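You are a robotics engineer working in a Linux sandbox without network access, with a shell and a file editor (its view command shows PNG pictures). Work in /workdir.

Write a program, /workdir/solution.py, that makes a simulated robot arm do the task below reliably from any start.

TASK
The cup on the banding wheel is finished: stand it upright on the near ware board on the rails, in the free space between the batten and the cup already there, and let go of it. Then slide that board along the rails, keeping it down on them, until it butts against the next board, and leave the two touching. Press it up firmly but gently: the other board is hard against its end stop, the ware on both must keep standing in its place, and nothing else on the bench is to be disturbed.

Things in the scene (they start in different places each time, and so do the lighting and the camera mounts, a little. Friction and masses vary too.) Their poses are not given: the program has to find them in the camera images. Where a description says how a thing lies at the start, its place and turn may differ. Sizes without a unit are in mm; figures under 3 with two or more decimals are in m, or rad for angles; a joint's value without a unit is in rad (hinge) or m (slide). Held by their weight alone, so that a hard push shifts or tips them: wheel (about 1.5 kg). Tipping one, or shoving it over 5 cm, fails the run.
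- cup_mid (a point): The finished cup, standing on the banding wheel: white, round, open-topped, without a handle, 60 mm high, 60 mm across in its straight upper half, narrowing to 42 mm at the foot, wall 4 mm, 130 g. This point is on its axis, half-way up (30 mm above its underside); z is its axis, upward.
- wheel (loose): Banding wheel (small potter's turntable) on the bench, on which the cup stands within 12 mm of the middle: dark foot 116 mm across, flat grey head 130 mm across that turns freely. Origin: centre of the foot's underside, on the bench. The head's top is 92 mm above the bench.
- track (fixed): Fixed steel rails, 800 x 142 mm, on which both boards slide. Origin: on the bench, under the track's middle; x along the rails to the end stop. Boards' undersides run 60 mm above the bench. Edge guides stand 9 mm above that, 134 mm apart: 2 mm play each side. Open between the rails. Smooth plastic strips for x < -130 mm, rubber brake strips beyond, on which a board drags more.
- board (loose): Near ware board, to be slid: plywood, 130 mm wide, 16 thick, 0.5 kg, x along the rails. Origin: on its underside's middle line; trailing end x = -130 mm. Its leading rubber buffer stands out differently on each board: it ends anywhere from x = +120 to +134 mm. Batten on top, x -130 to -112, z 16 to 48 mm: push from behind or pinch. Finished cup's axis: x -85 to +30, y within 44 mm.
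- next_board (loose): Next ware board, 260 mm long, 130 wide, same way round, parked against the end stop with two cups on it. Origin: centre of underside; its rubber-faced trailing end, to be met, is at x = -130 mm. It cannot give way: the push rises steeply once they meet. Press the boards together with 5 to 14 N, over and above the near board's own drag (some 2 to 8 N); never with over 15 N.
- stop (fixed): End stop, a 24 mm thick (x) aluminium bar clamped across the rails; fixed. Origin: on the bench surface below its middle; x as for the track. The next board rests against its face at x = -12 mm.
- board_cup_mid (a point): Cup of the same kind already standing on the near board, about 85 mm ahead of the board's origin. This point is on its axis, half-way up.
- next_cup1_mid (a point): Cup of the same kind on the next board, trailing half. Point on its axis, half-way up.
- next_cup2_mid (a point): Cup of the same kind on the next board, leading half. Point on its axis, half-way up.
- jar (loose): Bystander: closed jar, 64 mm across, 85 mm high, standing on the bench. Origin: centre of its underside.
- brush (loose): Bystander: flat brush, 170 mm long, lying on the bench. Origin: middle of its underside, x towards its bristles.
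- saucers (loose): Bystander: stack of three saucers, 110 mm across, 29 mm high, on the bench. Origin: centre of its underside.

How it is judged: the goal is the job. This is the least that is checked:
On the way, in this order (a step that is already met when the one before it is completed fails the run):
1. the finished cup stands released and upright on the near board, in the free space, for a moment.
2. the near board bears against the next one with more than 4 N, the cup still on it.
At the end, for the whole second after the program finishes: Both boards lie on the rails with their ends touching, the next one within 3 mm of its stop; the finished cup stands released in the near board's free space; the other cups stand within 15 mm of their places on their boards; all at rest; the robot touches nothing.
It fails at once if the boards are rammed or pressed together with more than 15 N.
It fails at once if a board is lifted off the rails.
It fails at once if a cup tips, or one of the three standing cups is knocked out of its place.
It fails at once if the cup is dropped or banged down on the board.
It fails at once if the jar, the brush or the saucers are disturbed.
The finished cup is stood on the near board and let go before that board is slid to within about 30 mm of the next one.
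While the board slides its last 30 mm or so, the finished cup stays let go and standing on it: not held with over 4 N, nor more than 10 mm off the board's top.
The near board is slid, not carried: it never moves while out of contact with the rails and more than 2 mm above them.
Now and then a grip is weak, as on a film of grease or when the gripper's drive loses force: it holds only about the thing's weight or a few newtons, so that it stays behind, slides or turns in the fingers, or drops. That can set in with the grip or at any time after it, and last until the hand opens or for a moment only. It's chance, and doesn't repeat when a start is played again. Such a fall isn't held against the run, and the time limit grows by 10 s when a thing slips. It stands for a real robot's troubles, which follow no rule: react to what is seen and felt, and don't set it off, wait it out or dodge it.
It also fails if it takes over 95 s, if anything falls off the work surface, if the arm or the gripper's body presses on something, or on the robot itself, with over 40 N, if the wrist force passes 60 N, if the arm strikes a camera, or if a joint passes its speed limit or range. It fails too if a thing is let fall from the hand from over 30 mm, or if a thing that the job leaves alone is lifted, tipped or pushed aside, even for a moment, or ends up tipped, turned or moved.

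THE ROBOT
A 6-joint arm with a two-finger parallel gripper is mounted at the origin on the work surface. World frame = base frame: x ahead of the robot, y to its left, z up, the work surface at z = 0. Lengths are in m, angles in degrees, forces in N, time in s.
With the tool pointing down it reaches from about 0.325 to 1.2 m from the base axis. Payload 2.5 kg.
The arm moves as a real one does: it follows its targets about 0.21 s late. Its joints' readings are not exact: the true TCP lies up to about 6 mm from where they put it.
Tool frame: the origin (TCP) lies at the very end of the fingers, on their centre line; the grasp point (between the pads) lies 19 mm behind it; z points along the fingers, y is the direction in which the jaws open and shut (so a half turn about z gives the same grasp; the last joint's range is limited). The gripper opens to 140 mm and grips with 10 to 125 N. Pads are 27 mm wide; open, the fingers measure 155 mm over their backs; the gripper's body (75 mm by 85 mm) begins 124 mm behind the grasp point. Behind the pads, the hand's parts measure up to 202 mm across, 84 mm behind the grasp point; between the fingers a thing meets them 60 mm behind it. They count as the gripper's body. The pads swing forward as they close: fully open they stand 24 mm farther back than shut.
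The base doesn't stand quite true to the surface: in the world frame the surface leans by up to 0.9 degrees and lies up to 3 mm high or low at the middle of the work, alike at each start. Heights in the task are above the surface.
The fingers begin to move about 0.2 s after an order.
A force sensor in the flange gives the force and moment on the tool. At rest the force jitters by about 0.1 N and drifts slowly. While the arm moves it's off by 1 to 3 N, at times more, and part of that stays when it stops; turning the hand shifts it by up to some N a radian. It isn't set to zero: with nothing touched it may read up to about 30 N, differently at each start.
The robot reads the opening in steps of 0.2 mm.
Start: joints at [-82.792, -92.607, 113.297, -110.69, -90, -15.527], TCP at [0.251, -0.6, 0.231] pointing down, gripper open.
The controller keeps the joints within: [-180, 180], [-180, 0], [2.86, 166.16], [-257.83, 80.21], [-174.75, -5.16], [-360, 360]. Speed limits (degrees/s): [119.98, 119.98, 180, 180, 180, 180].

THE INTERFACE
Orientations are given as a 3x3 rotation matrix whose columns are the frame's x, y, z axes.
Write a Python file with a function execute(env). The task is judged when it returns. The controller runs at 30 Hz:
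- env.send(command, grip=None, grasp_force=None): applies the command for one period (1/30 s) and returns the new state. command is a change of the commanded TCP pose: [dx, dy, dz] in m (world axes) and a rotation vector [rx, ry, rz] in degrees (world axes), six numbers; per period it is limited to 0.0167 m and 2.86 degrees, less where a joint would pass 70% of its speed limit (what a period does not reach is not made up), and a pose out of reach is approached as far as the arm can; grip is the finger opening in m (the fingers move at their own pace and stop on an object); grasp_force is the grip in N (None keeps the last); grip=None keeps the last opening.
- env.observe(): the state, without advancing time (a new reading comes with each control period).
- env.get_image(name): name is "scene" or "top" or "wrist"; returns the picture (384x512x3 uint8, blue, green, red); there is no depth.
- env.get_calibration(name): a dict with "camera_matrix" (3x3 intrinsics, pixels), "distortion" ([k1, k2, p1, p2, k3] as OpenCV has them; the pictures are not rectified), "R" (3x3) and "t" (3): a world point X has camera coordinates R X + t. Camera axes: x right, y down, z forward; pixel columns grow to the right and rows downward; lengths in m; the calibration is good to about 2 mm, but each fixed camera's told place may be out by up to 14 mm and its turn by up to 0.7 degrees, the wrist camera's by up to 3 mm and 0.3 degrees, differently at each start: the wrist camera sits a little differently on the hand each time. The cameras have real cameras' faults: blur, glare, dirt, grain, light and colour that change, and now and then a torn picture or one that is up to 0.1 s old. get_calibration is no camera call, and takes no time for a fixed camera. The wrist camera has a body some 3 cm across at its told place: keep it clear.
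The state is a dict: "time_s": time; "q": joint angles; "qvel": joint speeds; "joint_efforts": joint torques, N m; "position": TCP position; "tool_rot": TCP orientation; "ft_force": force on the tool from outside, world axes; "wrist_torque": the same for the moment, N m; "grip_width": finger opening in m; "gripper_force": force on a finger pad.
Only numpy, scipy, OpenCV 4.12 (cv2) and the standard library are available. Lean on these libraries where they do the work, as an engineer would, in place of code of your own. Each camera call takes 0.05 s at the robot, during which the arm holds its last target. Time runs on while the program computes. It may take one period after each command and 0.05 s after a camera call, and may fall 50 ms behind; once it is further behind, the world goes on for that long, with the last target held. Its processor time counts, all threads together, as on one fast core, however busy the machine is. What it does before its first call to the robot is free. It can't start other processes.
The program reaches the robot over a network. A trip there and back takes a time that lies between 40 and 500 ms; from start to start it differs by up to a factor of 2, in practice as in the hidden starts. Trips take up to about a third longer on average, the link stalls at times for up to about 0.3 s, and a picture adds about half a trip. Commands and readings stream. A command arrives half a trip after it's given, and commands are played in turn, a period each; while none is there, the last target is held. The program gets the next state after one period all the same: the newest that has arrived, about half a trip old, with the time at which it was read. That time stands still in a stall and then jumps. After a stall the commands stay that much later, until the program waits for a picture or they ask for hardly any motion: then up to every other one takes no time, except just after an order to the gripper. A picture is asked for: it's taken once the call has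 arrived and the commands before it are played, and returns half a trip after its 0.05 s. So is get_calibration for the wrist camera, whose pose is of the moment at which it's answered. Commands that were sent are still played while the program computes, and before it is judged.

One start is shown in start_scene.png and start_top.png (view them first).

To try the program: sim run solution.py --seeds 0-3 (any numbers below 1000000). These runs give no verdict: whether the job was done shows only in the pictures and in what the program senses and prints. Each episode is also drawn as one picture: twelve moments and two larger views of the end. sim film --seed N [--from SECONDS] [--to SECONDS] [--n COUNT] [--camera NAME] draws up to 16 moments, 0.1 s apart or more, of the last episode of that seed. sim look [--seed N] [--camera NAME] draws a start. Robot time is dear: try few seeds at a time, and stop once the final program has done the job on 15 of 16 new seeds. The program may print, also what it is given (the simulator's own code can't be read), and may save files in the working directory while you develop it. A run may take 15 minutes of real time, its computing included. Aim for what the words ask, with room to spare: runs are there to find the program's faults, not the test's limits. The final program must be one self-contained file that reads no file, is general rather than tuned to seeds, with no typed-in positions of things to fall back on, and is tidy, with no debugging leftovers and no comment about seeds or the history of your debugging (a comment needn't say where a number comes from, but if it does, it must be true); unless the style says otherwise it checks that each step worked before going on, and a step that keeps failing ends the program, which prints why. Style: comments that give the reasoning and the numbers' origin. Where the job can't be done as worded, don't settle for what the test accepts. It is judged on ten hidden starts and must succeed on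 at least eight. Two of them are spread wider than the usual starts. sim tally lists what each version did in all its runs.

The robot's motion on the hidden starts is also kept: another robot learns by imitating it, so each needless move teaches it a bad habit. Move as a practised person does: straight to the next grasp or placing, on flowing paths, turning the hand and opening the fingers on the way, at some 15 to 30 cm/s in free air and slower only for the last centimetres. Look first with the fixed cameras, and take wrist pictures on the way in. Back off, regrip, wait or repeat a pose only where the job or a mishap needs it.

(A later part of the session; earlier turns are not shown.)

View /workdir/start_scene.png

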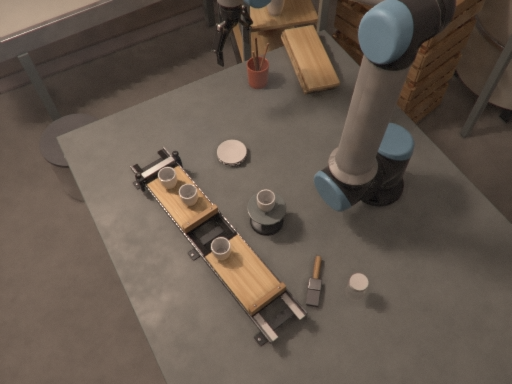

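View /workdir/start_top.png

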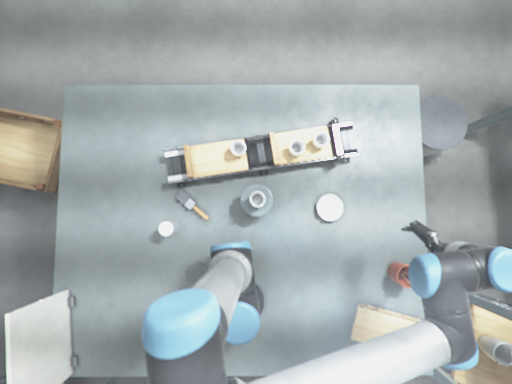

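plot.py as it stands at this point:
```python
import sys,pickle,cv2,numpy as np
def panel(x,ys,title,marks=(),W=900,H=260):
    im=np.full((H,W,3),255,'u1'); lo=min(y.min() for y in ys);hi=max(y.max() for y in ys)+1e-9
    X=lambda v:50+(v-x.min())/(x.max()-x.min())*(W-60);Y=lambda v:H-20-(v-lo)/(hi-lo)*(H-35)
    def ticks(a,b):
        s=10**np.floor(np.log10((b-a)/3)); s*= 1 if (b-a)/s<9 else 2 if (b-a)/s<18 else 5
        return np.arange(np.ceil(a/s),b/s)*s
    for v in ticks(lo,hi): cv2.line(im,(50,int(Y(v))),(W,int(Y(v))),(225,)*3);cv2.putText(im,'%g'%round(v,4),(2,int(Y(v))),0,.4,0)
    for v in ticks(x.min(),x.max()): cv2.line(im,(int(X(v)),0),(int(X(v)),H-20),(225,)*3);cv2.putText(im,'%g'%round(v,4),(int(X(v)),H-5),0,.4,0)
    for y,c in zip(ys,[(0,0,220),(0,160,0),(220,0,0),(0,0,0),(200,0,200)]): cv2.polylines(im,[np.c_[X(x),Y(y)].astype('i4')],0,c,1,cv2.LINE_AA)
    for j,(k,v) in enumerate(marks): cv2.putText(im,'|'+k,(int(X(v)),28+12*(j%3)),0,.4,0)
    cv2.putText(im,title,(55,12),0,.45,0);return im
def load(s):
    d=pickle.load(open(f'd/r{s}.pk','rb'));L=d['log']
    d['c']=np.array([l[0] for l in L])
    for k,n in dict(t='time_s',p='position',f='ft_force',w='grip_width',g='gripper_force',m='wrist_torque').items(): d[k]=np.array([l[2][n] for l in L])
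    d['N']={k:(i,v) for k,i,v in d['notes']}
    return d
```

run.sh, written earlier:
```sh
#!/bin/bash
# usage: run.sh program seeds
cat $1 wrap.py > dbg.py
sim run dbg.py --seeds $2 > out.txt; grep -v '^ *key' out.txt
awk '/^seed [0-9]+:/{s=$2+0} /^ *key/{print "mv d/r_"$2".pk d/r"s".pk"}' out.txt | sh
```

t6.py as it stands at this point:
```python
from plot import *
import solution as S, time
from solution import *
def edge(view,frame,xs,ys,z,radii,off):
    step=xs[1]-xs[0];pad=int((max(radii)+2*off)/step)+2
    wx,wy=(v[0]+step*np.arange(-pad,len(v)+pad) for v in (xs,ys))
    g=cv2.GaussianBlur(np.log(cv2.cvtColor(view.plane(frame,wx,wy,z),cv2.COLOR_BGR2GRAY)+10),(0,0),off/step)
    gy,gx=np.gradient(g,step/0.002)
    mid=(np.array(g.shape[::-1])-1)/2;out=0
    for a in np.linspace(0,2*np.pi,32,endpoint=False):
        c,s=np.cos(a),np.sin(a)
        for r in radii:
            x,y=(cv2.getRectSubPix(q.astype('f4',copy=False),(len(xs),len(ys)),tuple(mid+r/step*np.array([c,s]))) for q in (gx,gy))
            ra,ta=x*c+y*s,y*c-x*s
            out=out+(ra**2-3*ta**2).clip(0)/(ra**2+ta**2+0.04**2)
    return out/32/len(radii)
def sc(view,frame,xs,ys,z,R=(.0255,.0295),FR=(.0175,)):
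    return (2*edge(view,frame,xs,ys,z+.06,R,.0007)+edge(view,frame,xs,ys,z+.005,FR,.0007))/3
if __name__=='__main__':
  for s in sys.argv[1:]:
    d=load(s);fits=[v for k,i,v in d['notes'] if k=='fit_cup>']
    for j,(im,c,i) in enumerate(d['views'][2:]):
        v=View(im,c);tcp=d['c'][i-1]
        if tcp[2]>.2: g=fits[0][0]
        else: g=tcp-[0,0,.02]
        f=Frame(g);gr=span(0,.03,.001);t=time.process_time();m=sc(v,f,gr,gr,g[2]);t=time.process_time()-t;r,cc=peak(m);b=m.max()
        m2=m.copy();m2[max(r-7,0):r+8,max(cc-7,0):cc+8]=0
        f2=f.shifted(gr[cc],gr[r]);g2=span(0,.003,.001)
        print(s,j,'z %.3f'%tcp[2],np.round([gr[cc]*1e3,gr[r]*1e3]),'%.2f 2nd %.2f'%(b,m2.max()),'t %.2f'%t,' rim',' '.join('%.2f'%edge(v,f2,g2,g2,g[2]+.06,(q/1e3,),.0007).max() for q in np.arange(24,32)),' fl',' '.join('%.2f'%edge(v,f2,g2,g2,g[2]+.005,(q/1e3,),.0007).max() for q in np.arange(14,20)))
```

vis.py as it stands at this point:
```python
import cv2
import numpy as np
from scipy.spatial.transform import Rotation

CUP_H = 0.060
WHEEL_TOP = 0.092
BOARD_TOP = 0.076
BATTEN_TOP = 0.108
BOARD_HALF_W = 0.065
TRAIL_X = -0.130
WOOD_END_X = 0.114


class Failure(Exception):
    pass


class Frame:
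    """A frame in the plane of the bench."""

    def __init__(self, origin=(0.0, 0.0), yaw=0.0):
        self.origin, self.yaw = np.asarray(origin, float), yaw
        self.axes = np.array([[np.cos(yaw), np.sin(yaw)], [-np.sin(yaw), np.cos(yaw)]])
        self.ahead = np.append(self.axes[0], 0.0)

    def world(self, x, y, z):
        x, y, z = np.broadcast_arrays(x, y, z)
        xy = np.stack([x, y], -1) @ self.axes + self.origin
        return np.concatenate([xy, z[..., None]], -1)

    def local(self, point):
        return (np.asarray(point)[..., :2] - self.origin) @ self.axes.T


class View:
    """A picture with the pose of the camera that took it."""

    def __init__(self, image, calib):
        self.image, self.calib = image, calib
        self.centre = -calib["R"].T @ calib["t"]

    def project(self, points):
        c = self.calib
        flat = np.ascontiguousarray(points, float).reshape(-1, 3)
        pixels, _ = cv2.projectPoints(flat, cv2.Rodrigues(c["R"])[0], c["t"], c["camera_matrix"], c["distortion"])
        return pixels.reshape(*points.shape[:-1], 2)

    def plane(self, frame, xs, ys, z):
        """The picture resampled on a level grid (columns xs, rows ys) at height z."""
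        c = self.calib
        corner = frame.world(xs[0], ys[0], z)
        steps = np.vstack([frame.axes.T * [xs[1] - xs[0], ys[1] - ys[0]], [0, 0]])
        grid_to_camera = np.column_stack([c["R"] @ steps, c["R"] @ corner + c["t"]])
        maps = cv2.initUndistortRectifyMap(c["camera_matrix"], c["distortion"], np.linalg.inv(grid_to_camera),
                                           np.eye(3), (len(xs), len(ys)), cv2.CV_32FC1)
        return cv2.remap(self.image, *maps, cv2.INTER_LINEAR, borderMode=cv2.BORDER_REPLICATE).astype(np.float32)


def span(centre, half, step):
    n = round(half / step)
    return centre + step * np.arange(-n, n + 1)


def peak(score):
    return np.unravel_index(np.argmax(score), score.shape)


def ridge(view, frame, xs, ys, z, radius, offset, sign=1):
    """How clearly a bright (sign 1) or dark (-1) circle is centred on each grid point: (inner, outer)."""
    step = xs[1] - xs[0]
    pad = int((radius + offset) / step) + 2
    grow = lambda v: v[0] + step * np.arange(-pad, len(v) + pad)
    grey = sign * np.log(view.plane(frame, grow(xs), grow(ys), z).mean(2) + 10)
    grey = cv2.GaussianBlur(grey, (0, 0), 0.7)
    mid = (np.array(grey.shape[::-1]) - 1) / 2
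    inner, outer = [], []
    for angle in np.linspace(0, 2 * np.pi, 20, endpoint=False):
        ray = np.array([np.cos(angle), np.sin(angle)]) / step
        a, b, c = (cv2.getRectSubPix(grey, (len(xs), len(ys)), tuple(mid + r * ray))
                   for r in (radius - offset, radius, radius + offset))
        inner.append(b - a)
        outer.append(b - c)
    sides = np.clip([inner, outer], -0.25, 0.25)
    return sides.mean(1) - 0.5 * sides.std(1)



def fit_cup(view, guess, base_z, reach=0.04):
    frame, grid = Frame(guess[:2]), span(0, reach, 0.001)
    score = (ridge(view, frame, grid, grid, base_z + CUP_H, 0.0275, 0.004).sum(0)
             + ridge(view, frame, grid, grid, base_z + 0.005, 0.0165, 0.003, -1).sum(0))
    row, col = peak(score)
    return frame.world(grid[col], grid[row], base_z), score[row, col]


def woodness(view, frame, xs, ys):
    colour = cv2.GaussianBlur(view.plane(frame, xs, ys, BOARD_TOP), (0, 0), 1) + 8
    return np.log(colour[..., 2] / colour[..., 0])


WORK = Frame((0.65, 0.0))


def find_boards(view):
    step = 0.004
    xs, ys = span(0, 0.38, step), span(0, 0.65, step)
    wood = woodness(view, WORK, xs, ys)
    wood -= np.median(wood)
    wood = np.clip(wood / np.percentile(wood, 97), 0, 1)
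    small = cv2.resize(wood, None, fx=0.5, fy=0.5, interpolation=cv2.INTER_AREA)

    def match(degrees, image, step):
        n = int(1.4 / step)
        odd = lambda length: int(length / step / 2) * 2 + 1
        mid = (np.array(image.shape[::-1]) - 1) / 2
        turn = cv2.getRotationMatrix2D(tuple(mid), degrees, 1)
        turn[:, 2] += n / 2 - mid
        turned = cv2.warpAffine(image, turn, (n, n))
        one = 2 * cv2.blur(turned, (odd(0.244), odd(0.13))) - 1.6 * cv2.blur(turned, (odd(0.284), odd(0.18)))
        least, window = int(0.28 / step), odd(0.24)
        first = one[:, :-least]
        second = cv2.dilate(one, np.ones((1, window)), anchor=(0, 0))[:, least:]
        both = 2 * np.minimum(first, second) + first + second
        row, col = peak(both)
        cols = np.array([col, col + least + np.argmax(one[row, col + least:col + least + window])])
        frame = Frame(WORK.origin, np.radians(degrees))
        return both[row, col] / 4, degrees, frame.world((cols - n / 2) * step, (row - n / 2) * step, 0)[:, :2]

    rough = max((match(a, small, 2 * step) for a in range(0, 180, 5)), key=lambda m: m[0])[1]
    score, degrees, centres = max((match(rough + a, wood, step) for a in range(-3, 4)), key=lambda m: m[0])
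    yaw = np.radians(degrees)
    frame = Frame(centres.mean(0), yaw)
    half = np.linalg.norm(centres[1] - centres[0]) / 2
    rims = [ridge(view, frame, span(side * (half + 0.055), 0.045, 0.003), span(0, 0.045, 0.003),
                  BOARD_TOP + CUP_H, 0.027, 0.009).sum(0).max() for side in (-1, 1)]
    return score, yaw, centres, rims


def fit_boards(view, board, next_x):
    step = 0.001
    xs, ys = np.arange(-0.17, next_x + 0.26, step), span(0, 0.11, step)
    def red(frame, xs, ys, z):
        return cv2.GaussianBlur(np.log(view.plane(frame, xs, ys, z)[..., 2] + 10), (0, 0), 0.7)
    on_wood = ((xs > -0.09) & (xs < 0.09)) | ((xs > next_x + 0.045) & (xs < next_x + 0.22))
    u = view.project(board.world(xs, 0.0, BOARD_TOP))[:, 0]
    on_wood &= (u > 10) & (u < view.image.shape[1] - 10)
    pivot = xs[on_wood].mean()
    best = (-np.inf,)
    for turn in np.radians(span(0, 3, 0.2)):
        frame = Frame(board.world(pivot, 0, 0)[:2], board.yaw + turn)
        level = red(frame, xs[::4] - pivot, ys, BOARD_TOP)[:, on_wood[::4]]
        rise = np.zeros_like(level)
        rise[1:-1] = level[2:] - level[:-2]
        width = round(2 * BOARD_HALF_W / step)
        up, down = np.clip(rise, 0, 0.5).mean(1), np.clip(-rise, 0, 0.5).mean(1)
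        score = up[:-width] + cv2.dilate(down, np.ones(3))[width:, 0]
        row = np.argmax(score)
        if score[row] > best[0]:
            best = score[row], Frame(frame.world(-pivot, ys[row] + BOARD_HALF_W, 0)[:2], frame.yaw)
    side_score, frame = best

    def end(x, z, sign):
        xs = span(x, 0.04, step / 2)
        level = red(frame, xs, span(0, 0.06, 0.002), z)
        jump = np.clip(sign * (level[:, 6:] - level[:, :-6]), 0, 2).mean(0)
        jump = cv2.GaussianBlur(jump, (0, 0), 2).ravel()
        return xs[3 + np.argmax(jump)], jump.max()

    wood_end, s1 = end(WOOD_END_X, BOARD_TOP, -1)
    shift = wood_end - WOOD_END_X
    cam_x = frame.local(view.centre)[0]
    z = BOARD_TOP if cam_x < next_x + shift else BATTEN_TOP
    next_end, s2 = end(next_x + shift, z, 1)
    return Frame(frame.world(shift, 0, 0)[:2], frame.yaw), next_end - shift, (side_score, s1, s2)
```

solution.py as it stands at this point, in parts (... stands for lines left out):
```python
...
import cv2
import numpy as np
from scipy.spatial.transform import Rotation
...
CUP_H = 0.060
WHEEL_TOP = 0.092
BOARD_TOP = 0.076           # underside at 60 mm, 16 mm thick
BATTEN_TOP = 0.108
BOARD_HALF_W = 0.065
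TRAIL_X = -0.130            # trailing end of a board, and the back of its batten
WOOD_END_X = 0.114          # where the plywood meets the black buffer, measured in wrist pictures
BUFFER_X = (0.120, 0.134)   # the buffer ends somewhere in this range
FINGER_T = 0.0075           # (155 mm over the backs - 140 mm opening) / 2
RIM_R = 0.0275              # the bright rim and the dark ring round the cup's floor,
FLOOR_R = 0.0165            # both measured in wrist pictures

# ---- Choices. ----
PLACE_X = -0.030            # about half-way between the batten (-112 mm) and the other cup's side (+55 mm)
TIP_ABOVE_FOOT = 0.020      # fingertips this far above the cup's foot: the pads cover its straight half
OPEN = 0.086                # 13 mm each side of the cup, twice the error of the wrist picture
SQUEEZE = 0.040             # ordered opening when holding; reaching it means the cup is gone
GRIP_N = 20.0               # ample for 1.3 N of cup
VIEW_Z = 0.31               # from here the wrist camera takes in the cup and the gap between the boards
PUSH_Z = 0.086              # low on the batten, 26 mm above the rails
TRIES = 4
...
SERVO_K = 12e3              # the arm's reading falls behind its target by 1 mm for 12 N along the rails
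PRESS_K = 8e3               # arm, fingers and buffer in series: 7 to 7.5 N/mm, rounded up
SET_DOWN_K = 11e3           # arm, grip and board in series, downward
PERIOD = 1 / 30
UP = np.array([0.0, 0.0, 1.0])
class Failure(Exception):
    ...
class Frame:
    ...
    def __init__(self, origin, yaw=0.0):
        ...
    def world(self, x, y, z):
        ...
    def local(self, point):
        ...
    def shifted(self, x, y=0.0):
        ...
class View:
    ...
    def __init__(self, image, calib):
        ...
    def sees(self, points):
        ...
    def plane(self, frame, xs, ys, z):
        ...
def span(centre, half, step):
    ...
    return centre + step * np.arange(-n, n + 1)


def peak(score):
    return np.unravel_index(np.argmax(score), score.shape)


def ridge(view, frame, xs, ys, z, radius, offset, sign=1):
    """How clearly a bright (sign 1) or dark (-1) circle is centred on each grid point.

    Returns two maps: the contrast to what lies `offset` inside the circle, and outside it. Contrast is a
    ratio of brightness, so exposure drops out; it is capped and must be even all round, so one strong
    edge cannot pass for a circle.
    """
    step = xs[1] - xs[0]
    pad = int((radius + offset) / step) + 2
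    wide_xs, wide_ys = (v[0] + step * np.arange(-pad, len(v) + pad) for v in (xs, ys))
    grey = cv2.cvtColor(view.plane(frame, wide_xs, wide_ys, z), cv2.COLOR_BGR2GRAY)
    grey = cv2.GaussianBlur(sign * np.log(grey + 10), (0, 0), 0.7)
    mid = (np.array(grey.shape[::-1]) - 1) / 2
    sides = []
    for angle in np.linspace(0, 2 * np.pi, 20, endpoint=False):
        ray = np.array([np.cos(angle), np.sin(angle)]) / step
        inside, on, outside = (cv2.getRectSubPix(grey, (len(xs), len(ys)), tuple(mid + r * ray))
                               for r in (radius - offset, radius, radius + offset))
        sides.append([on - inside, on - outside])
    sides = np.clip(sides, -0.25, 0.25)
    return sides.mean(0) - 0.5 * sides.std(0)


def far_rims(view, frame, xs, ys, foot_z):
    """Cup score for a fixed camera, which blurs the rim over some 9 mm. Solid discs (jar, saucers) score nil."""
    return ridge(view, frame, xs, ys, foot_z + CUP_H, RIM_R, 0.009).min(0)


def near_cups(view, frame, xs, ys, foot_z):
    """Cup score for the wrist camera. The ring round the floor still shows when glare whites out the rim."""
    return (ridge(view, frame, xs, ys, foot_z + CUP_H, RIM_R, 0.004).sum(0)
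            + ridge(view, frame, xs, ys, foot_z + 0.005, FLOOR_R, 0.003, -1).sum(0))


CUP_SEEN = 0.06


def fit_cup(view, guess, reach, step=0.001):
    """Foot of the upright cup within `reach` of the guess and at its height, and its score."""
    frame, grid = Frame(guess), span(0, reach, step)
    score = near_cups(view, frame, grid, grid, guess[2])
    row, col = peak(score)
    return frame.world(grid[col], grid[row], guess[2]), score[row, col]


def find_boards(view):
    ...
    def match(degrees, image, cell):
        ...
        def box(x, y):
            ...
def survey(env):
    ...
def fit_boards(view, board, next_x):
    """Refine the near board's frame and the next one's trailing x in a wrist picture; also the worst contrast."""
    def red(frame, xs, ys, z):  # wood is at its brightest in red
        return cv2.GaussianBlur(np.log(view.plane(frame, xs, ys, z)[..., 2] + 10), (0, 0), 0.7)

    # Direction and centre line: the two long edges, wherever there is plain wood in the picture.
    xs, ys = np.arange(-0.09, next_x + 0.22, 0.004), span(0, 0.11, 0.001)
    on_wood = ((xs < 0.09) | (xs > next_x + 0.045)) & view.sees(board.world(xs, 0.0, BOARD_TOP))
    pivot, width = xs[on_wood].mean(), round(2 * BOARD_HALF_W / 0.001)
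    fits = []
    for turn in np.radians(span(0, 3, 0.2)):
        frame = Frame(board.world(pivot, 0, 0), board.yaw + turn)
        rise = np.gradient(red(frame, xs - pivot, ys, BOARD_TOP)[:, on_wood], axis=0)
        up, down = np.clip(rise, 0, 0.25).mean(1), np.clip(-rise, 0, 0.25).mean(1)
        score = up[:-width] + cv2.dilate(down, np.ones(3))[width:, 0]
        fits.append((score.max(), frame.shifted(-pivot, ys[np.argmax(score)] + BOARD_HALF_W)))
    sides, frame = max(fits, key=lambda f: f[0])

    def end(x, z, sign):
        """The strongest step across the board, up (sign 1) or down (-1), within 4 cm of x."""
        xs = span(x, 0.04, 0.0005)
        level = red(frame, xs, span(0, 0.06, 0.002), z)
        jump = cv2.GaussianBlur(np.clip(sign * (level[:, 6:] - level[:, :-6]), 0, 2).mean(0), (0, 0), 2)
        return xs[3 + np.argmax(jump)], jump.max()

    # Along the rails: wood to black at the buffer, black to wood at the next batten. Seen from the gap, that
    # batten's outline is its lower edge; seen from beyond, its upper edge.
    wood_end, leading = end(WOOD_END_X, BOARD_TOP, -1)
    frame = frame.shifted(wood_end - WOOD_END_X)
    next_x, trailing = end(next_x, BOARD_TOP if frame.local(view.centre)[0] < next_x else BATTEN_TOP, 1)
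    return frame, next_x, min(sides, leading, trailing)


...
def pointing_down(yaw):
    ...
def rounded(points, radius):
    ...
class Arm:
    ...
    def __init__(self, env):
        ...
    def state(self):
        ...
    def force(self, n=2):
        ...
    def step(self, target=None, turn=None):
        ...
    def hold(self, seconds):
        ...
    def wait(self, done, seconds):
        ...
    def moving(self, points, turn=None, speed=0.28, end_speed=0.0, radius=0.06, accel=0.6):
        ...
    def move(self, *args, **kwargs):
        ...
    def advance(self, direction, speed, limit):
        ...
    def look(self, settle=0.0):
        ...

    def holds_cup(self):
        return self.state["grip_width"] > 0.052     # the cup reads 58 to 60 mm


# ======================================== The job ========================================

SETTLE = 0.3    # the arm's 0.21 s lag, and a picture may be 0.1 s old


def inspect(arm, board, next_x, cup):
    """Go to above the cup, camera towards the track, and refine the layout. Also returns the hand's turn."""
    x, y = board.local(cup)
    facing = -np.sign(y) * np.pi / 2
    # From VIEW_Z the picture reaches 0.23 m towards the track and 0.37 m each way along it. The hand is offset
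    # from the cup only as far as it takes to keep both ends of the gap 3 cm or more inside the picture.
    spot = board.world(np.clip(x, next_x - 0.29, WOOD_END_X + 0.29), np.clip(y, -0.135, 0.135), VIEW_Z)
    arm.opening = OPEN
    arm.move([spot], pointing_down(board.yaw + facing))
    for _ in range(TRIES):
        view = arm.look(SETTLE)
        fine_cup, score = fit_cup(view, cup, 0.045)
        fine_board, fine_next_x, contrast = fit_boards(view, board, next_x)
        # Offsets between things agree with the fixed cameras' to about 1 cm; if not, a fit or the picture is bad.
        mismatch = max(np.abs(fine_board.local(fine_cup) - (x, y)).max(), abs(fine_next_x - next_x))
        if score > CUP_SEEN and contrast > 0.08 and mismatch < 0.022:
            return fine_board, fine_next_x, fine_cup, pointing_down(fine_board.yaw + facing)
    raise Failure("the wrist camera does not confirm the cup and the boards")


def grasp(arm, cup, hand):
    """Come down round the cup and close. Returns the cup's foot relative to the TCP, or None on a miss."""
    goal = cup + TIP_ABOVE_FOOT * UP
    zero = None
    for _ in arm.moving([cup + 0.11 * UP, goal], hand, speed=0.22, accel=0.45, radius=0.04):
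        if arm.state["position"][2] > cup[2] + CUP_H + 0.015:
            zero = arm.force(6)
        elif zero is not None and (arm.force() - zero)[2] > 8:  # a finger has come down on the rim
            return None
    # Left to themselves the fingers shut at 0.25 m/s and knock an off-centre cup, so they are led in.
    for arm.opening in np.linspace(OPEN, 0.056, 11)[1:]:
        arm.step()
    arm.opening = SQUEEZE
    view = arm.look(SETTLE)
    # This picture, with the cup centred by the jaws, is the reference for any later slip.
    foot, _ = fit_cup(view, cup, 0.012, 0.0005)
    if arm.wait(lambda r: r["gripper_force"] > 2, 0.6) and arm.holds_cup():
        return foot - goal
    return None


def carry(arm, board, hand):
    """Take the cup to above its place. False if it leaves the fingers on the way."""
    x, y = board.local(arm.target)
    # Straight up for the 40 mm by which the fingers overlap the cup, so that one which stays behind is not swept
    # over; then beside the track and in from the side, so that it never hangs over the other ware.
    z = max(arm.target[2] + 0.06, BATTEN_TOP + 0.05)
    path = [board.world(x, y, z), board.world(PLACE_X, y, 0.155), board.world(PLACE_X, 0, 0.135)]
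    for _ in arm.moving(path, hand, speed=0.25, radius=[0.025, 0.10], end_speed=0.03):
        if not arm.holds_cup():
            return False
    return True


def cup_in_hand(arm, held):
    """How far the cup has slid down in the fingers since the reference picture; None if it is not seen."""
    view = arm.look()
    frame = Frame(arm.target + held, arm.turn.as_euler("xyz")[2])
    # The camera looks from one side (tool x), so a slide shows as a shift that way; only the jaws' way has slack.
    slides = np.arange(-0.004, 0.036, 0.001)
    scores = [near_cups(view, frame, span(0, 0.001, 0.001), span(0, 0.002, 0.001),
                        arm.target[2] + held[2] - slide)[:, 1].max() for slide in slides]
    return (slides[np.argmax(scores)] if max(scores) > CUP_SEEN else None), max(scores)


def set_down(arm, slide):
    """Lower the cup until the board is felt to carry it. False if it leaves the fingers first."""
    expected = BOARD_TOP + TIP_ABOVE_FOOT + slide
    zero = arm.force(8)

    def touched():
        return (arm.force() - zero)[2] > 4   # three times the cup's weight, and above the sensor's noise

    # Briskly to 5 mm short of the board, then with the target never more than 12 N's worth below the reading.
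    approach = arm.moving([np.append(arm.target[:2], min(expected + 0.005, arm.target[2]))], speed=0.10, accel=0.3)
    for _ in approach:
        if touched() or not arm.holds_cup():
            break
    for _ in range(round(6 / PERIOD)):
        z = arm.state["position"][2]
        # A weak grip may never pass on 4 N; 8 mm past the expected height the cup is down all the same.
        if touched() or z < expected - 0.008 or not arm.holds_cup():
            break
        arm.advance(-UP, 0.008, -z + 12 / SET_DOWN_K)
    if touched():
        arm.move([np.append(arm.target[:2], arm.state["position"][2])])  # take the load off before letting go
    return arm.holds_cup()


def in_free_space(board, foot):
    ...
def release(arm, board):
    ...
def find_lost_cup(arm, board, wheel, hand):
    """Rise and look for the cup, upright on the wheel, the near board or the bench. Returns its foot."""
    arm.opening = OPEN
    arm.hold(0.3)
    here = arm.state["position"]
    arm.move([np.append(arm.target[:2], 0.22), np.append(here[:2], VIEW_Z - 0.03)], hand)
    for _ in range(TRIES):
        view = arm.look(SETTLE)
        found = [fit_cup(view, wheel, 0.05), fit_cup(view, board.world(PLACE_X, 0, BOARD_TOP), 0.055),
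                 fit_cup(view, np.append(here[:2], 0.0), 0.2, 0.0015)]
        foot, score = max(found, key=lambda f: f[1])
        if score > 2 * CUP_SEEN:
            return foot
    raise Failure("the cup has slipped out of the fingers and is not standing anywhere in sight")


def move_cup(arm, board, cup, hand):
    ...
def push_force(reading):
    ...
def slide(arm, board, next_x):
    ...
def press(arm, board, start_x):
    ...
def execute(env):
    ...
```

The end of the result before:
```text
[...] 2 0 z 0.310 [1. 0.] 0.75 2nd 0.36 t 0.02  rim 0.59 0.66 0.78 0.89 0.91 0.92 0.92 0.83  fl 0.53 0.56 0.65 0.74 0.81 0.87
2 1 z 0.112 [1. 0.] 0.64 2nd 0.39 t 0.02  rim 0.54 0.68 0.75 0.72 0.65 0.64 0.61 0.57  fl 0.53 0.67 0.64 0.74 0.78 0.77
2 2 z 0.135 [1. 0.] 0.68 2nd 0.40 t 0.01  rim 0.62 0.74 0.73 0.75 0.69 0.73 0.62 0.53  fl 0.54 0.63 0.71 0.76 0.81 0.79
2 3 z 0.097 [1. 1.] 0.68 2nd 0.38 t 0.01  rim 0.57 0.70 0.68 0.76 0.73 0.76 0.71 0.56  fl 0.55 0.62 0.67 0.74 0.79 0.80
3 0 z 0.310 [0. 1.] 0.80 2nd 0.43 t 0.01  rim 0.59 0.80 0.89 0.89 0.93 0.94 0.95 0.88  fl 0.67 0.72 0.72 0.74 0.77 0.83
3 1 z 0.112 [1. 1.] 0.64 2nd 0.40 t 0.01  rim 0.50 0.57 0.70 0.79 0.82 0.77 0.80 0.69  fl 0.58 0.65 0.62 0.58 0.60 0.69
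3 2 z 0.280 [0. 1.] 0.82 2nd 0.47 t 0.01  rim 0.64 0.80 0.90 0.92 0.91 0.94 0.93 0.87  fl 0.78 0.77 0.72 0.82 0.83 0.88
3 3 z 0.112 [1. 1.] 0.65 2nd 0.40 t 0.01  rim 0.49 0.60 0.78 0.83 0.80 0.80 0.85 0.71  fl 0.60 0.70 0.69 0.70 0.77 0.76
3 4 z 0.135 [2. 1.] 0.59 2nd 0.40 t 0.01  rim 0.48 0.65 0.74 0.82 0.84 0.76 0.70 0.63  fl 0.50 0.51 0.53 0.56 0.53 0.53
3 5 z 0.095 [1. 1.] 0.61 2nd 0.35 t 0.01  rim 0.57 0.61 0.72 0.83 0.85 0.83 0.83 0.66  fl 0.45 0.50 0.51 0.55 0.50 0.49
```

```bash
cd /workdir; cat > t7.py <<'E'
from plot import *
import time
from solution import *
def outline(view,frame,xs,ys,z,radii,lo=40,hi=80,blur=.0007):
    step=xs[1]-xs[0];pad=int(max(radii)/step)+4
    wx,wy=(v[0]+step*np.arange(-pad,len(v)+pad) for v in (xs,ys))
    g=cv2.GaussianBlur(np.log(cv2.cvtColor(view.plane(frame,wx,wy,z),cv2.COLOR_BGR2GRAY)+10),(0,0),blur/step)
    gy,gx=np.gradient(g*(4/step))
    e=cv2.Canny(gx.astype('i2'),gy.astype('i2'),lo,hi,L2gradient=True)>0
    ang=np.arctan2(gy,gx)
    v,u=np.mgrid[-pad:pad+1,-pad:pad+1]*step
    ring=sum(np.exp(-.5*((np.hypot(u,v)-r)/.0007)**2) for r in radii)/(2*np.pi*sum(radii)/step)
    ra=np.arctan2(v,u)
    out=sum(cv2.filter2D((e*f(k*ang)).astype('f4'),-1,ring*f(k*ra)) for f in (np.cos,np.sin) for k in (2,4))/2
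    return out[pad:-pad,pad:-pad]
def sc(view,frame,xs,ys,z,R=(.026,.030),FR=(.0175,),**k):
    return (2*outline(view,frame,xs,ys,z+.06,R,**k)+outline(view,frame,xs,ys,z+.005,FR,**k))/3
if __name__=='__main__':
  for s in sys.argv[1:]:
    d=load(s);fits=[v for k,i,v in d['notes'] if k=='fit_cup>']
    for j,(im,c,i) in enumerate(d['views'][2:]):
        v=View(im,c);tcp=d['c'][i-1]
        if tcp[2]>.2: g=fits[0][0]
        else: g=tcp-[0,0,.02]
        f=Frame(g);gr=span(0,.045,.001);t=time.process_time();m=sc(v,f,gr,gr,g[2]);t=time.process_time()-t;r,cc=peak(m);b=m.max()
        m2=m.copy();m2[max(r-7,0):r+8,max(cc-7,0):cc+8]=0
        f2=f.shifted(gr[cc],gr[r]);g2=span(0,.001,.001)
        print(s,j,'z %.3f'%tcp[2],np.round([gr[cc]*1e3,gr[r]*1e3]),'%.2f 2nd %.2f'%(b,m2.max()),'t %.3f'%t,' rim',' '.join('%.2f'%outline(v,f2,g2,g2,g[2]+.06,(q/1e3,)).max() for q in np.arange(24,32)),' fl',' '.join('%.2f'%outline(v,f2,g2,g2,g[2]+.005,(q/1e3,)).max() for q in np.arange(14,21)))
E
python3 t7.py 0 1 2 3
```

```text
0 0 z 0.310 [0. 2.] 0.24 2nd 0.12 t 0.097  rim 0.09 0.13 0.12 0.12 0.09 0.04 0.09 0.12  fl 0.43 0.46 0.46 0.60 0.64 0.62 0.32
0 1 z 0.112 [1. 1.] 0.28 2nd 0.17 t 0.086  rim 0.22 0.24 0.29 0.18 0.15 0.26 0.23 0.22  fl 0.17 0.26 0.38 0.38 0.45 0.57 0.40
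0 2 z 0.135 [1. 1.] 0.31 2nd 0.13 t 0.078  rim 0.23 0.29 0.32 0.20 0.17 0.23 0.24 0.20  fl 0.21 0.42 0.40 0.46 0.48 0.65 0.46
0 3 z 0.097 [-2. -1.] 0.22 2nd 0.19 t 0.060  rim 0.01 0.05 0.09 0.10 0.18 0.18 0.16 0.12  fl 0.27 0.39 0.39 0.59 0.50 0.40 0.26
1 0 z 0.310 [1. 0.] 0.69 2nd 0.21 t 0.059  rim 0.35 0.54 0.85 0.49 0.54 0.70 0.88 0.47  fl 0.29 0.51 0.51 0.47 0.43 0.53 0.40
1 1 z 0.112 [1. 3.] 0.43 2nd 0.24 t 0.086  rim 0.29 0.35 0.45 0.34 0.41 0.52 0.55 0.46  fl 0.26 0.25 0.33 0.32 0.44 0.56 0.45
1 2 z 0.135 [0. 3.] 0.56 2nd 0.17 t 0.086  rim 0.32 0.50 0.73 0.53 0.51 0.70 0.58 0.42  fl 0.21 0.40 0.38 0.46 0.51 0.62 0.48
1 3 z 0.096 [0. 3.] 0.49 2nd 0.16 t 0.087  rim 0.37 0.47 0.77 0.58 0.58 0.54 0.47 0.26  fl 0.20 0.28 0.36 0.36 0.44 0.66 0.51
2 0 z 0.310 [1. 0.] 0.58 2nd 0.22 t 0.089  rim 0.42 0.61 0.58 0.42 0.47 0.59 0.81 0.54  fl 0.30 0.51 0.44 0.56 0.57 0.63 0.41
2 1 z 0.112 [1. 0.] 0.38 2nd 0.19 t 0.058  rim 0.30 0.45 0.46 0.38 0.39 0.53 0.38 0.27  fl 0.25 0.31 0.36 0.36 0.44 0.70 0.46
2 2 z 0.135 [1. 0.] 0.42 2nd 0.19 t 0.057  rim 0.33 0.53 0.52 0.43 0.41 0.62 0.38 0.20  fl 0.23 0.31 0.42 0.42 0.46 0.63 0.42
2 3 z 0.097 [1. 1.] 0.46 2nd 0.15 t 0.062  rim 0.34 0.51 0.58 0.41 0.40 0.66 0.47 0.33  fl 0.30 0.38 0.34 0.41 0.44 0.62 0.37
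3 0 z 0.310 [0. 0.] 0.68 2nd 0.27 t 0.074  rim 0.31 0.61 0.89 0.52 0.53 0.62 0.85 0.47  fl 0.27 0.52 0.55 0.49 0.50 0.56 0.53
3 1 z 0.112 [0. 1.] 0.53 2nd 0.20 t 0.065  rim 0.26 0.42 0.52 0.45 0.38 0.57 0.65 0.42  fl 0.25 0.28 0.38 0.40 0.43 0.54 0.43
3 2 z 0.280 [-1.  1.] 0.68 2nd 0.22 t 0.066  rim 0.38 0.57 0.79 0.50 0.57 0.62 0.83 0.53  fl 0.41 0.57 0.54 0.60 0.56 0.80 0.51
3 3 z 0.112 [1. 1.] 0.52 2nd 0.20 t 0.058  rim 0.25 0.42 0.55 0.46 0.48 0.58 0.63 0.39  fl 0.24 0.35 0.47 0.38 0.49 0.63 0.55
3 4 z 0.135 [1. 1.] 0.46 2nd 0.15 t 0.067  rim 0.28 0.48 0.65 0.46 0.40 0.51 0.58 0.41  fl 0.23 0.33 0.27 0.27 0.29 0.41 0.31
3 5 z 0.095 [1. 0.] 0.49 2nd 0.18 t 0.059  rim 0.31 0.45 0.58 0.43 0.47 0.54 0.68 0.47  fl 0.22 0.21 0.17 0.19 0.30 0.37 0.32
```

```bash
cd /workdir; python3 - <<'E'
s=open('solution.py').read()
a=s.index('def ridge(');b=s.index('def fit_cup(')
s=s[:a]+'''def log_grey(view, frame, xs, ys, z, margin):
    """Log brightness on the grid, widened by `margin` and lightly blurred. Exposure drops out of differences."""
    step = xs[1] - xs[0]
    pad = int(margin / step) + 2
    wide_xs, wide_ys = (v[0] + step * np.arange(-pad, len(v) + pad) for v in (xs, ys))
    grey = cv2.cvtColor(view.plane(frame, wide_xs, wide_ys, z), cv2.COLOR_BGR2GRAY)
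    return cv2.GaussianBlur(np.log(grey + 10), (0, 0), 0.7), pad


def bright_rims(view, frame, xs, ys, foot_z, offset=0.009):
    """How clearly each grid point has a cup's rim round it, brighter than what lies `offset` in and out of it.

    The contrast is capped and must be even all round, so a strong edge or a solid disc (jar, saucers) scores
    nil. The default offset suits the fixed cameras, whose pixels are 3 to 4 mm.
    """
    radius = np.mean(RIM_EDGES)
    grey, _ = log_grey(view, frame, xs, ys, foot_z + CUP_H, radius + offset)
    mid = (np.array(grey.shape[::-1]) - 1) / 2
    sides = []
    for angle in np.linspace(0, 2 * np.pi, 20, endpoint=False):
        ray = np.array([np.cos(angle), np.sin(angle)]) / (xs[1] - xs[0])
        inside, on, outside = (cv2.getRectSubPix(grey, (len(xs), len(ys)), tuple(mid + r * ray))
                               for r in (radius - offset, radius, radius + offset))
        sides.append([on - inside, on - outside])
    sides = np.clip(sides, -0.25, 0.25)
    return (sides.mean(0) - 0.5 * sides.std(0)).min(0)


def circle_edges(view, frame, xs, ys, z, radii):
    """The share of the circles round each grid point that is lined by edges of either sign running along them."""
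    def harmonics(weight, angle):   # their product peaks for parallel edges and averages out for random ones
        return np.dstack([weight * f(k * angle) for f in (np.cos, np.sin) for k in (2, 4)]).astype(np.float32)

    step = xs[1] - xs[0]
    grey, pad = log_grey(view, frame, xs, ys, z, max(radii) + 0.002)
    gy, gx = np.gradient(grey * (4 / step))     # so Canny's thresholds are 1 and 2 % per mm
    edges = cv2.Canny(gx.astype(np.int16), gy.astype(np.int16), 40, 80, L2gradient=True) > 0
    v, u = np.mgrid[-pad:pad + 1, -pad:pad + 1] * step
    circles = sum(np.exp(-0.5 * ((np.hypot(u, v) - r) / 0.0007) ** 2) for r in radii)
    votes = cv2.matchTemplate(harmonics(edges, np.arctan2(gy, gx)), harmonics(circles, np.arctan2(v, u)), cv2.TM_CCORR)
    return votes * step / (4 * np.pi * sum(radii))


def cup_score(view, frame, xs, ys, foot_z):
    """Upright-cup score for the wrist camera, from three cues: the hand's shadow takes the rim's brightness
    away but leaves its edges, and glare that whites out the rim leaves the edge of the cup's floor."""
    return (0.6 * circle_edges(view, frame, xs, ys, foot_z + CUP_H, RIM_EDGES)
            + 0.4 * circle_edges(view, frame, xs, ys, foot_z + FLOOR_Z, [FLOOR_R])
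            + bright_rims(view, frame, xs, ys, foot_z, 0.004).clip(0))


CUP_SEEN = 0.28


'''+s[b:]
s=s.replace('near_cups(','cup_score(').replace('far_rims(','bright_rims(')
s=s.replace('''RIM_R = 0.0275              # the bright rim and the dark ring round the cup's floor,
FLOOR_R = 0.0165            # both measured in wrist pictures
''','''RIM_EDGES = (0.0258, 0.0297)        # radii of the rim's two edges, and radius and height of the edge of
FLOOR_R, FLOOR_Z = 0.019, 0.005     # the cup's floor, as they fit best in wrist pictures
''')
open('solution.py','w').write(s)
E
cat > t8.py <<'E'
from plot import *
import time,solution as S
from solution import *
for s in sys.argv[1:]:
    d=load(s);fits=[v for k,i,v in d['notes'] if k=='fit_cup>']
    for j,(im,c,i) in enumerate(d['views'][2:]):
        v=View(im,c);tcp=d['c'][i-1]
        if tcp[2]>.2: g=fits[0][0]
        else: g=tcp-[0,0,.02]
        f=Frame(g);gr=span(0,.045,.001);t=time.process_time();m=cup_score(v,f,gr,gr,g[2]);t=time.process_time()-t;r,cc=peak(m);b=m.max()
        m2=m.copy();m2[max(r-7,0):r+8,max(cc-7,0):cc+8]=0
        o=[]
        for fz in (.003,.005,.007,.009,.012):
            S.FLOOR_Z=fz;o.append(fit_cup(v,g,.006)[1])
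        S.FLOOR_Z=.005
        print(s,j,'z %.3f'%tcp[2],np.round([gr[cc]*1e3,gr[r]*1e3]),'%.2f 2nd %.2f'%(b,m2.max()),'t %.3f'%t,np.round(o,2),'bench',(lambda r:(round(float(r[1]),2),((r[0]-g)*1e3).round()))(fit_cup(v,g*[1,1,0],.2)) if tcp[2]>.2 else '')
E
python3 t8.py 0 1 2 3
```

```text
0 0 z 0.310 [1. 0.] 0.30 2nd 0.15 t 0.076 [0.3  0.3  0.31 0.3  0.26] bench (0.28, array([140., -52., -92.]))
0 1 z 0.112 [1. 0.] 0.33 2nd 0.15 t 0.066 [0.29 0.33 0.38 0.36 0.32] bench 
0 2 z 0.135 [1. 0.] 0.41 2nd 0.13 t 0.069 [0.36 0.41 0.45 0.42 0.35] bench 
0 3 z 0.097 [1. 0.] 0.32 2nd 0.16 t 0.069 [0.29 0.32 0.34 0.35 0.3 ] bench 
1 0 z 0.310 [1. 0.] 0.96 2nd 0.25 t 0.069 [0.94 0.96 1.01 1.01 0.97] bench (0.43, array([174., -14., -92.]))
1 1 z 0.112 [0. 3.] 0.48 2nd 0.19 t 0.066 [0.44 0.48 0.51 0.53 0.49] bench 
1 2 z 0.135 [0. 3.] 0.70 2nd 0.20 t 0.066 [0.65 0.7  0.73 0.71 0.65] bench 
1 3 z 0.096 [-1.  2.] 0.75 2nd 0.17 t 0.070 [0.68 0.75 0.72 0.73 0.68] bench 
2 0 z 0.310 [1. 0.] 0.79 2nd 0.21 t 0.063 [0.75 0.79 0.8  0.8  0.78] bench (0.36, array([160.,  20., -92.]))
2 1 z 0.112 [0. 0.] 0.51 2nd 0.17 t 0.065 [0.45 0.51 0.55 0.54 0.44] bench 
2 2 z 0.135 [1. 0.] 0.52 2nd 0.19 t 0.066 [0.49 0.52 0.57 0.54 0.46] bench 
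2 3 z 0.097 [1. 0.] 0.57 2nd 0.19 t 0.065 [0.54 0.57 0.61 0.56 0.49] bench 
3 0 z 0.310 [0. 0.] 0.92 2nd 0.24 t 0.066 [0.9  0.92 0.94 0.92 0.87] bench (0.42, array([180.,  -1., -92.]))
3 1 z 0.112 [0. 1.] 0.50 2nd 0.16 t 0.066 [0.49 0.5  0.57 0.6  0.54] bench 
3 2 z 0.280 [-1.  1.] 0.89 2nd 0.21 t 0.063 [0.85 0.89 0.91 0.94 0.93] bench (0.33, array([187.,  -9., -92.]))
3 3 z 0.112 [1. 1.] 0.56 2nd 0.18 t 0.066 [0.53 0.56 0.62 0.63 0.59] bench 
3 4 z 0.135 [1. 1.] 0.55 2nd 0.14 t 0.067 [0.52 0.55 0.54 0.52 0.47] bench 
3 5 z 0.095 [1. 0.] 0.62 2nd 0.16 t 0.064 [0.61 0.62 0.62 0.64 0.66] bench
```

```bash
cd /workdir; python3 - <<'E'
s=open('solution.py').read()
def R(a,b):
    global s
    assert s.count(a)==1,a
    s=s.replace(a,b)
R("0.019, 0.005  ","0.019, 0.008  ")
R("CUP_SEEN = 0.28\n\n\n","")
R("TRIES = 4\n","""TRIES = 4
SETTLE = 0.3                # before a picture of the bench: the arm lags 0.21 s, a picture may be 0.1 s old
CUP_SEEN = 0.24             # cups score 0.5 to 1 (0.3 in heavy glare), other things mostly under 0.2
""")
R("""SETTLE = 0.3    # the arm's 0.21 s lag, and a picture may be 0.1 s old


""","")
R('''    def red(frame, xs, ys, z):  # wood is at its brightest in red
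        return cv2.GaussianBlur(np.log(view.plane(frame, xs, ys, z)[..., 2] + 10), (0, 0), 0.7)
''','''    def wood(frame, xs, ys, z):     # high for what is both bright and reddish
        colour = cv2.GaussianBlur(np.log(view.plane(frame, xs, ys, z) + 10), (0, 0), 0.7)
        return 2 * colour[..., 2] - colour[..., 0]
''')
R("np.gradient(red(","np.gradient(wood(")
R('''        xs = span(x, 0.04, 0.0005)
        level = red(frame, xs, span(0, 0.06, 0.002), z)
        jump = cv2.GaussianBlur(np.clip(sign * (level[:, 6:] - level[:, :-6]), 0, 2).mean(0), (0, 0), 2)
''','''        xs, ys = span(x, 0.04, 0.0005), span(0, 0.06, 0.002)
        level = wood(frame, xs, ys, z)
        # Over the rails the gap is plain black; between them the bench and the cross-members make false steps.
        jump = np.average(np.clip(sign * (level[:, 6:] - level[:, :-6]), 0, 2), 0, np.where(abs(ys) > 0.041, 1, 0.2))
        jump = cv2.GaussianBlur(jump, (0, 0), 2)
''')
R("mismatch < 0.022","mismatch < 0.028")
R("to about 1 cm;","to 1 or 2 cm;")
a=s.index('def grasp(');b=s.index('def carry(')
s=s[:a]+'''def grasp(arm, cup, hand):
    """Come down round the cup and close. Returns the cup's foot relative to the TCP, or None on a miss."""
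    above, goal = cup + 0.11 * UP, cup + TIP_ABOVE_FOOT * UP
    zero = arm.force(6)
    for _ in arm.moving([above, goal], hand, speed=0.22, accel=0.45, radius=0.04):
        if arm.state["position"][2] > cup[2] + CUP_H + 0.015:
            zero = arm.force(6)
        elif (arm.force() - zero)[2] > 8:   # a finger has come down on something
            arm.move([above])
            return None
    for _ in range(TRIES):
        # Left to themselves the fingers shut at 0.25 m/s and knock an off-centre cup, so they are led in.
        for opening in np.linspace(arm.opening, 0.056, 11)[1:]:
            arm.opening = opening
            arm.step()
        arm.opening = SQUEEZE
        view = arm.look(0.25)
        arm.step()
        firm = arm.wait(lambda r: r["gripper_force"] > GRIP_N / 2, 0.4)
        if not arm.holds_cup():
            return None
        if firm:
            # This picture, with the cup centred by the jaws, is the reference for any later slip.
            return fit_cup(view, cup, 0.012)[0] - goal
        print("The grip is weak; taking a new one.")
        arm.opening = 0.074
        arm.wait(lambda r: r["grip_width"] > 0.068, 1.0)
    return None


'''+s[b:]
a=s.index('def cup_in_hand(');b=s.index('def set_down(')
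s=s[:a]+'''def cup_in_hand(arm, held):
    """How far the cup has slid down in the fingers since the reference picture; None if it is not seen."""
    view = arm.look()
    foot, yaw = arm.target + held, arm.turn.as_euler("xyz")[2]
    # The camera looks from one side (tool x), so a slide shows as a shift that way; only the jaws' way has slack.
    slides = np.arange(-0.002, 0.035, 0.002)
    scores = [cup_score(view, Frame(foot, yaw), span(0, 0.001, 0.001), span(0, 0.002, 0.001), foot[2] - slide)[:, 1].max()
              for slide in slides]
    return (slides[np.argmax(scores)] if max(scores) > CUP_SEEN else None), max(scores)


'''+s[b:]
R("expected + 0.005","expected + 0.004");R("Briskly to 5 mm","Briskly to 4 mm")
R('''        found = [fit_cup(view, wheel, 0.05), fit_cup(view, board.world(PLACE_X, 0, BOARD_TOP), 0.055),
                 fit_cup(view, np.append(here[:2], 0.0), 0.2, 0.0015)]
''','''        found = [fit_cup(view, wheel, 0.05), fit_cup(view, board.world(PLACE_X, 0, BOARD_TOP), 0.055)]
        bench = fit_cup(view, np.append(here[:2], 0.0), 0.2)
        if abs(board.local(bench[0])[1]) > 0.1:
            found.append(bench)
''')
R("score > 2 * CUP_SEEN","score > 0.28")
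R("def fit_cup(view, guess, reach, step=0.001):","def fit_cup(view, guess, reach):");R("span(0, reach, step)","span(0, reach, 0.001)")
open('solution.py','w').write(s)
E
./run.sh solution.py 4-15 | grep -v -e peaks -e drawn -e printed; python3 t4.py $(seq 4 15)
```

```text
seed 4: ran (25.41 s, 0.56 s of it while the program computed)
    Boards pressed together with 8.6 N over a drag of 6.0 N.
seed 5: ran (24.59 s, 0.59 s of it while the program computed)
    Boards pressed together with 9.2 N over a drag of 4.7 N.
seed 6: ran (25.87 s, 0.65 s of it while the program computed)
    Boards pressed together with 7.5 N over a drag of 7.9 N.
seed 7: ran (25.68 s, 0.84 s of it while the program computed)
    Boards pressed together with 7.8 N over a drag of 7.3 N.
seed 8: ran (27.09 s, 0.5 s of it while the program computed)
    Boards pressed together with 9.7 N over a drag of 5.7 N.
seed 9: ran (23.06 s, 0.35 s of it while the program computed)
    Boards pressed together with 9.0 N over a drag of 4.8 N.
seed 10: ran (25.82 s, 0.41 s of it while the program computed)
    Boards pressed together with 8.9 N over a drag of 6.0 N.
seed 11: ran (22.42 s, 0.64 s of it while the program computed)
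    Boards pressed together with 9.9 N over a drag of 4.5 N.
seed 12: ran (23.21 s, 0.46 s of it while the program computed)
    Boards pressed together with 9.1 N over a drag of 5.6 N.
seed 13: ran (31.52 s, 0.71 s of it while the program computed)
    The cup did not get to its place; looking for it.
    Boards pressed together with 8.9 N over a drag of 5.0 N.
seed 14: ran (23.8 s, 0.38 s of it while the program computed)
    Boards pressed together with 8.1 N over a drag of 6.7 N.
seed 15: ran (25.57 s, 0.41 s of it while the program computed)
    Boards pressed together with 8.8 N over a drag of 3.9 N.
12 run
== seed 4 T 24.0 grasp 4.5 carry 6.7 set_down 9.0 slide 12.3 press 16.1 press> 22.8
  cup [0.96, 0.71, 0.54] brd [0.45] inhand [array([0.002, 0.707])] cupl [  71. -119.] mis [-7.  1.] -4 off [7. 7.] dyaw 0.4
  graspF 6.4 held [  0.   0. -20.] touch z 96.8 Fz 11.9 | batten x -134.1 hit 3.9 creep 16.7 mm drag 5.6 peak 14.8 ft 15.6 Fz -0.9..4.9
== seed 5 T 23.2 grasp 4.2 carry 6.5 set_down 10.1 slide 13.2 press 16.9 press> 22.0
  cup [0.9, 0.58, 0.57] brd [0.5] inhand [array([0.   , 0.543])] cupl [ 284. -189.] mis [-1.  3.] -2 off [2. 8.] dyaw 0.0
  graspF 4.5 held [  0.   0. -20.] touch z 96.5 Fz 13.0 | batten x -133.9 hit 3.5 creep 11.1 mm drag 4.4 peak 14.1 ft 14.2 Fz -1.2..4.3
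== seed 6 T 24.4 grasp 4.1 carry 6.7 set_down 10.4 slide 13.8 press 18.0 press> 23.2
  cup [0.75, 0.78, 0.71] brd [0.41] inhand [array([0.   , 0.557])] cupl [ 285. -219.] mis [-3.  3.] -5 off [-8.  6.] dyaw -0.2
  graspF 5.6 held [  0.   0. -20.] touch z 96.5 Fz 13.0 | batten x -131.2 hit 4.4 creep 8.2 mm drag 7.4 peak 15.7 ft 16.2 Fz -1.5..4.9
== seed 7 T 24.3 grasp 4.3 carry 6.6 set_down 9.8 slide 13.0 press 17.0 press> 23.1
  cup [0.85, 0.59, 0.89] brd [0.45] inhand [array([0.   , 0.787])] cupl [ 191. -182.] mis [-7.  1.] -6 off [6. 5.] dyaw 0.6
  graspF 5.8 held [ -1.1  -2.  -20. ] touch z 96.7 Fz 13.9 | batten x -128.2 hit 4.0 creep 11.5 mm drag 6.9 peak 15.4 ft 16.0 Fz -0.8..4.5
== seed 8 T 25.6 grasp 4.0 carry 6.6 set_down 10.2 slide 13.5 press 17.5 press> 24.5
  cup [0.87, 0.72, 0.72] brd [0.49] inhand [array([0.   , 0.696])] cupl [ 223. -220.] mis [-11.   5.] -8 off [-7. 17.] dyaw 0.8
  graspF 4.2 held [ -1.1  -0.9 -20. ] touch z 96.6 Fz 13.5 | batten x -130.9 hit 6.0 creep 15.9 mm drag 5.2 peak 15.7 ft 15.5 Fz -0.6..6.6
== seed 9 T 21.6 grasp 4.4 carry 6.7 set_down 9.7 slide 12.7 press 16.7 press> 20.4
  cup [0.9, 0.59, 0.59] brd [0.5] inhand [array([0.   , 0.625])] cupl [ 126. -181.] mis [-3.  5.] 3 off [-6. -9.] dyaw 0.8
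  graspF 3.5 held [  0.9  -1.1 -20. ] touch z 96.9 Fz 10.9 | batten x -135.3 hit 2.8 creep 7.0 mm drag 4.7 peak 14.1 ft 14.2 Fz -0.5..5.7
== seed 10 T 24.4 grasp 3.4 carry 5.9 set_down 9.7 slide 13.0 press 16.9 press> 23.2
  cup [0.71, 0.54, 0.53] brd [0.5] inhand [array([0.   , 0.672])] cupl [ 346. -174.] mis [-2. -0.] 1 off [-3.  0.] dyaw 0.6
  graspF 4.2 held [ -3.  -2. -20.] touch z 96.0 Fz 12.2 | batten x -127.7 hit 5.7 creep 15.2 mm drag 5.4 peak 15.1 ft 15.3 Fz -1.9..5.9
== seed 11 T 21.0 grasp 4.3 carry 6.6 set_down 9.0 slide 12.0 press 15.5 press> 19.8
  cup [1.01, 0.7, 0.61] brd [0.47] inhand [array([0.  , 0.69])] cupl [  69. -129.] mis [-9.  3.] -5 off [7. 8.] dyaw -0.2
  graspF 5.6 held [  1.   0. -20.] touch z 96.9 Fz 13.4 | batten x -137.1 hit 4.0 creep 9.0 mm drag 4.3 peak 14.9 ft 14.9 Fz -0.7..5.2
== seed 12 T 21.8 grasp 4.2 carry 6.5 set_down 9.6 slide 12.6 press 16.6 press> 20.6
  cup [0.88, 0.61, 0.55] brd [0.38] inhand [array([0.   , 0.625])] cupl [ 151. -187.] mis [-14.  -1.] -5 off [-6.  8.] dyaw 0.8
  graspF 5.9 held [  0.   0. -20.] touch z 97.1 Fz 12.6 | batten x -131.2 hit 4.4 creep 7.6 mm drag 5.4 peak 15.1 ft 16.3 Fz -0.6..5.3
== seed 13 T 30.1 grasp 3.5 carry 5.7 grasp 8.4 carry 10.6 set_down 14.5 slide 17.4 press 21.4 press> 28.9
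  cup [0.85, 0.58, 0.79, 0.11, 0.35, 0.59, 0.51] brd [0.43] inhand [array([0.002, 0.496])] cupl [ 399. -139.] mis [-6.  2.] 1 off [-4. -1.] dyaw 0.8
  graspF 4.5 held [  1.   1. -20.] touch z 98.0 Fz 13.7 | batten x -132.6 hit 2.6 creep 18.3 mm drag 4.5 peak 14.0 ft 13.8 Fz -1.0..4.5
== seed 14 T 22.4 grasp 3.7 carry 6.1 set_down 9.3 slide 12.4 press 16.0 press> 21.2
  cup [0.62, 0.51, 0.54] brd [0.38] inhand [array([0.   , 0.508])] cupl [ 207. -210.] mis [-6. -0.] 1 off [ -5. -10.] dyaw 0.2
  graspF 4.7 held [ -0.1  -1.  -20. ] touch z 96.5 Fz 13.7 | batten x -133.2 hit 3.6 creep 11.3 mm drag 6.4 peak 15.3 ft 15.8 Fz 0.4..6.6
== seed 15 T 24.0 grasp 4.1 carry 6.5 set_down 10.1 slide 13.3 press 17.2 press> 22.9
  cup [0.67, 0.48, 0.49] brd [0.41] inhand [array([0.   , 0.493])] cupl [ 277. -173.] mis [-20.   1.] -6 off [ 1. 12.] dyaw 0.6
  graspF 4.3 held [ -3.   1. -20.] touch z 96.4 Fz 10.9 | batten x -128.2 hit 2.4 creep 11.7 mm drag 3.6 peak 12.9 ft 13.1 Fz -0.9..3.0
```

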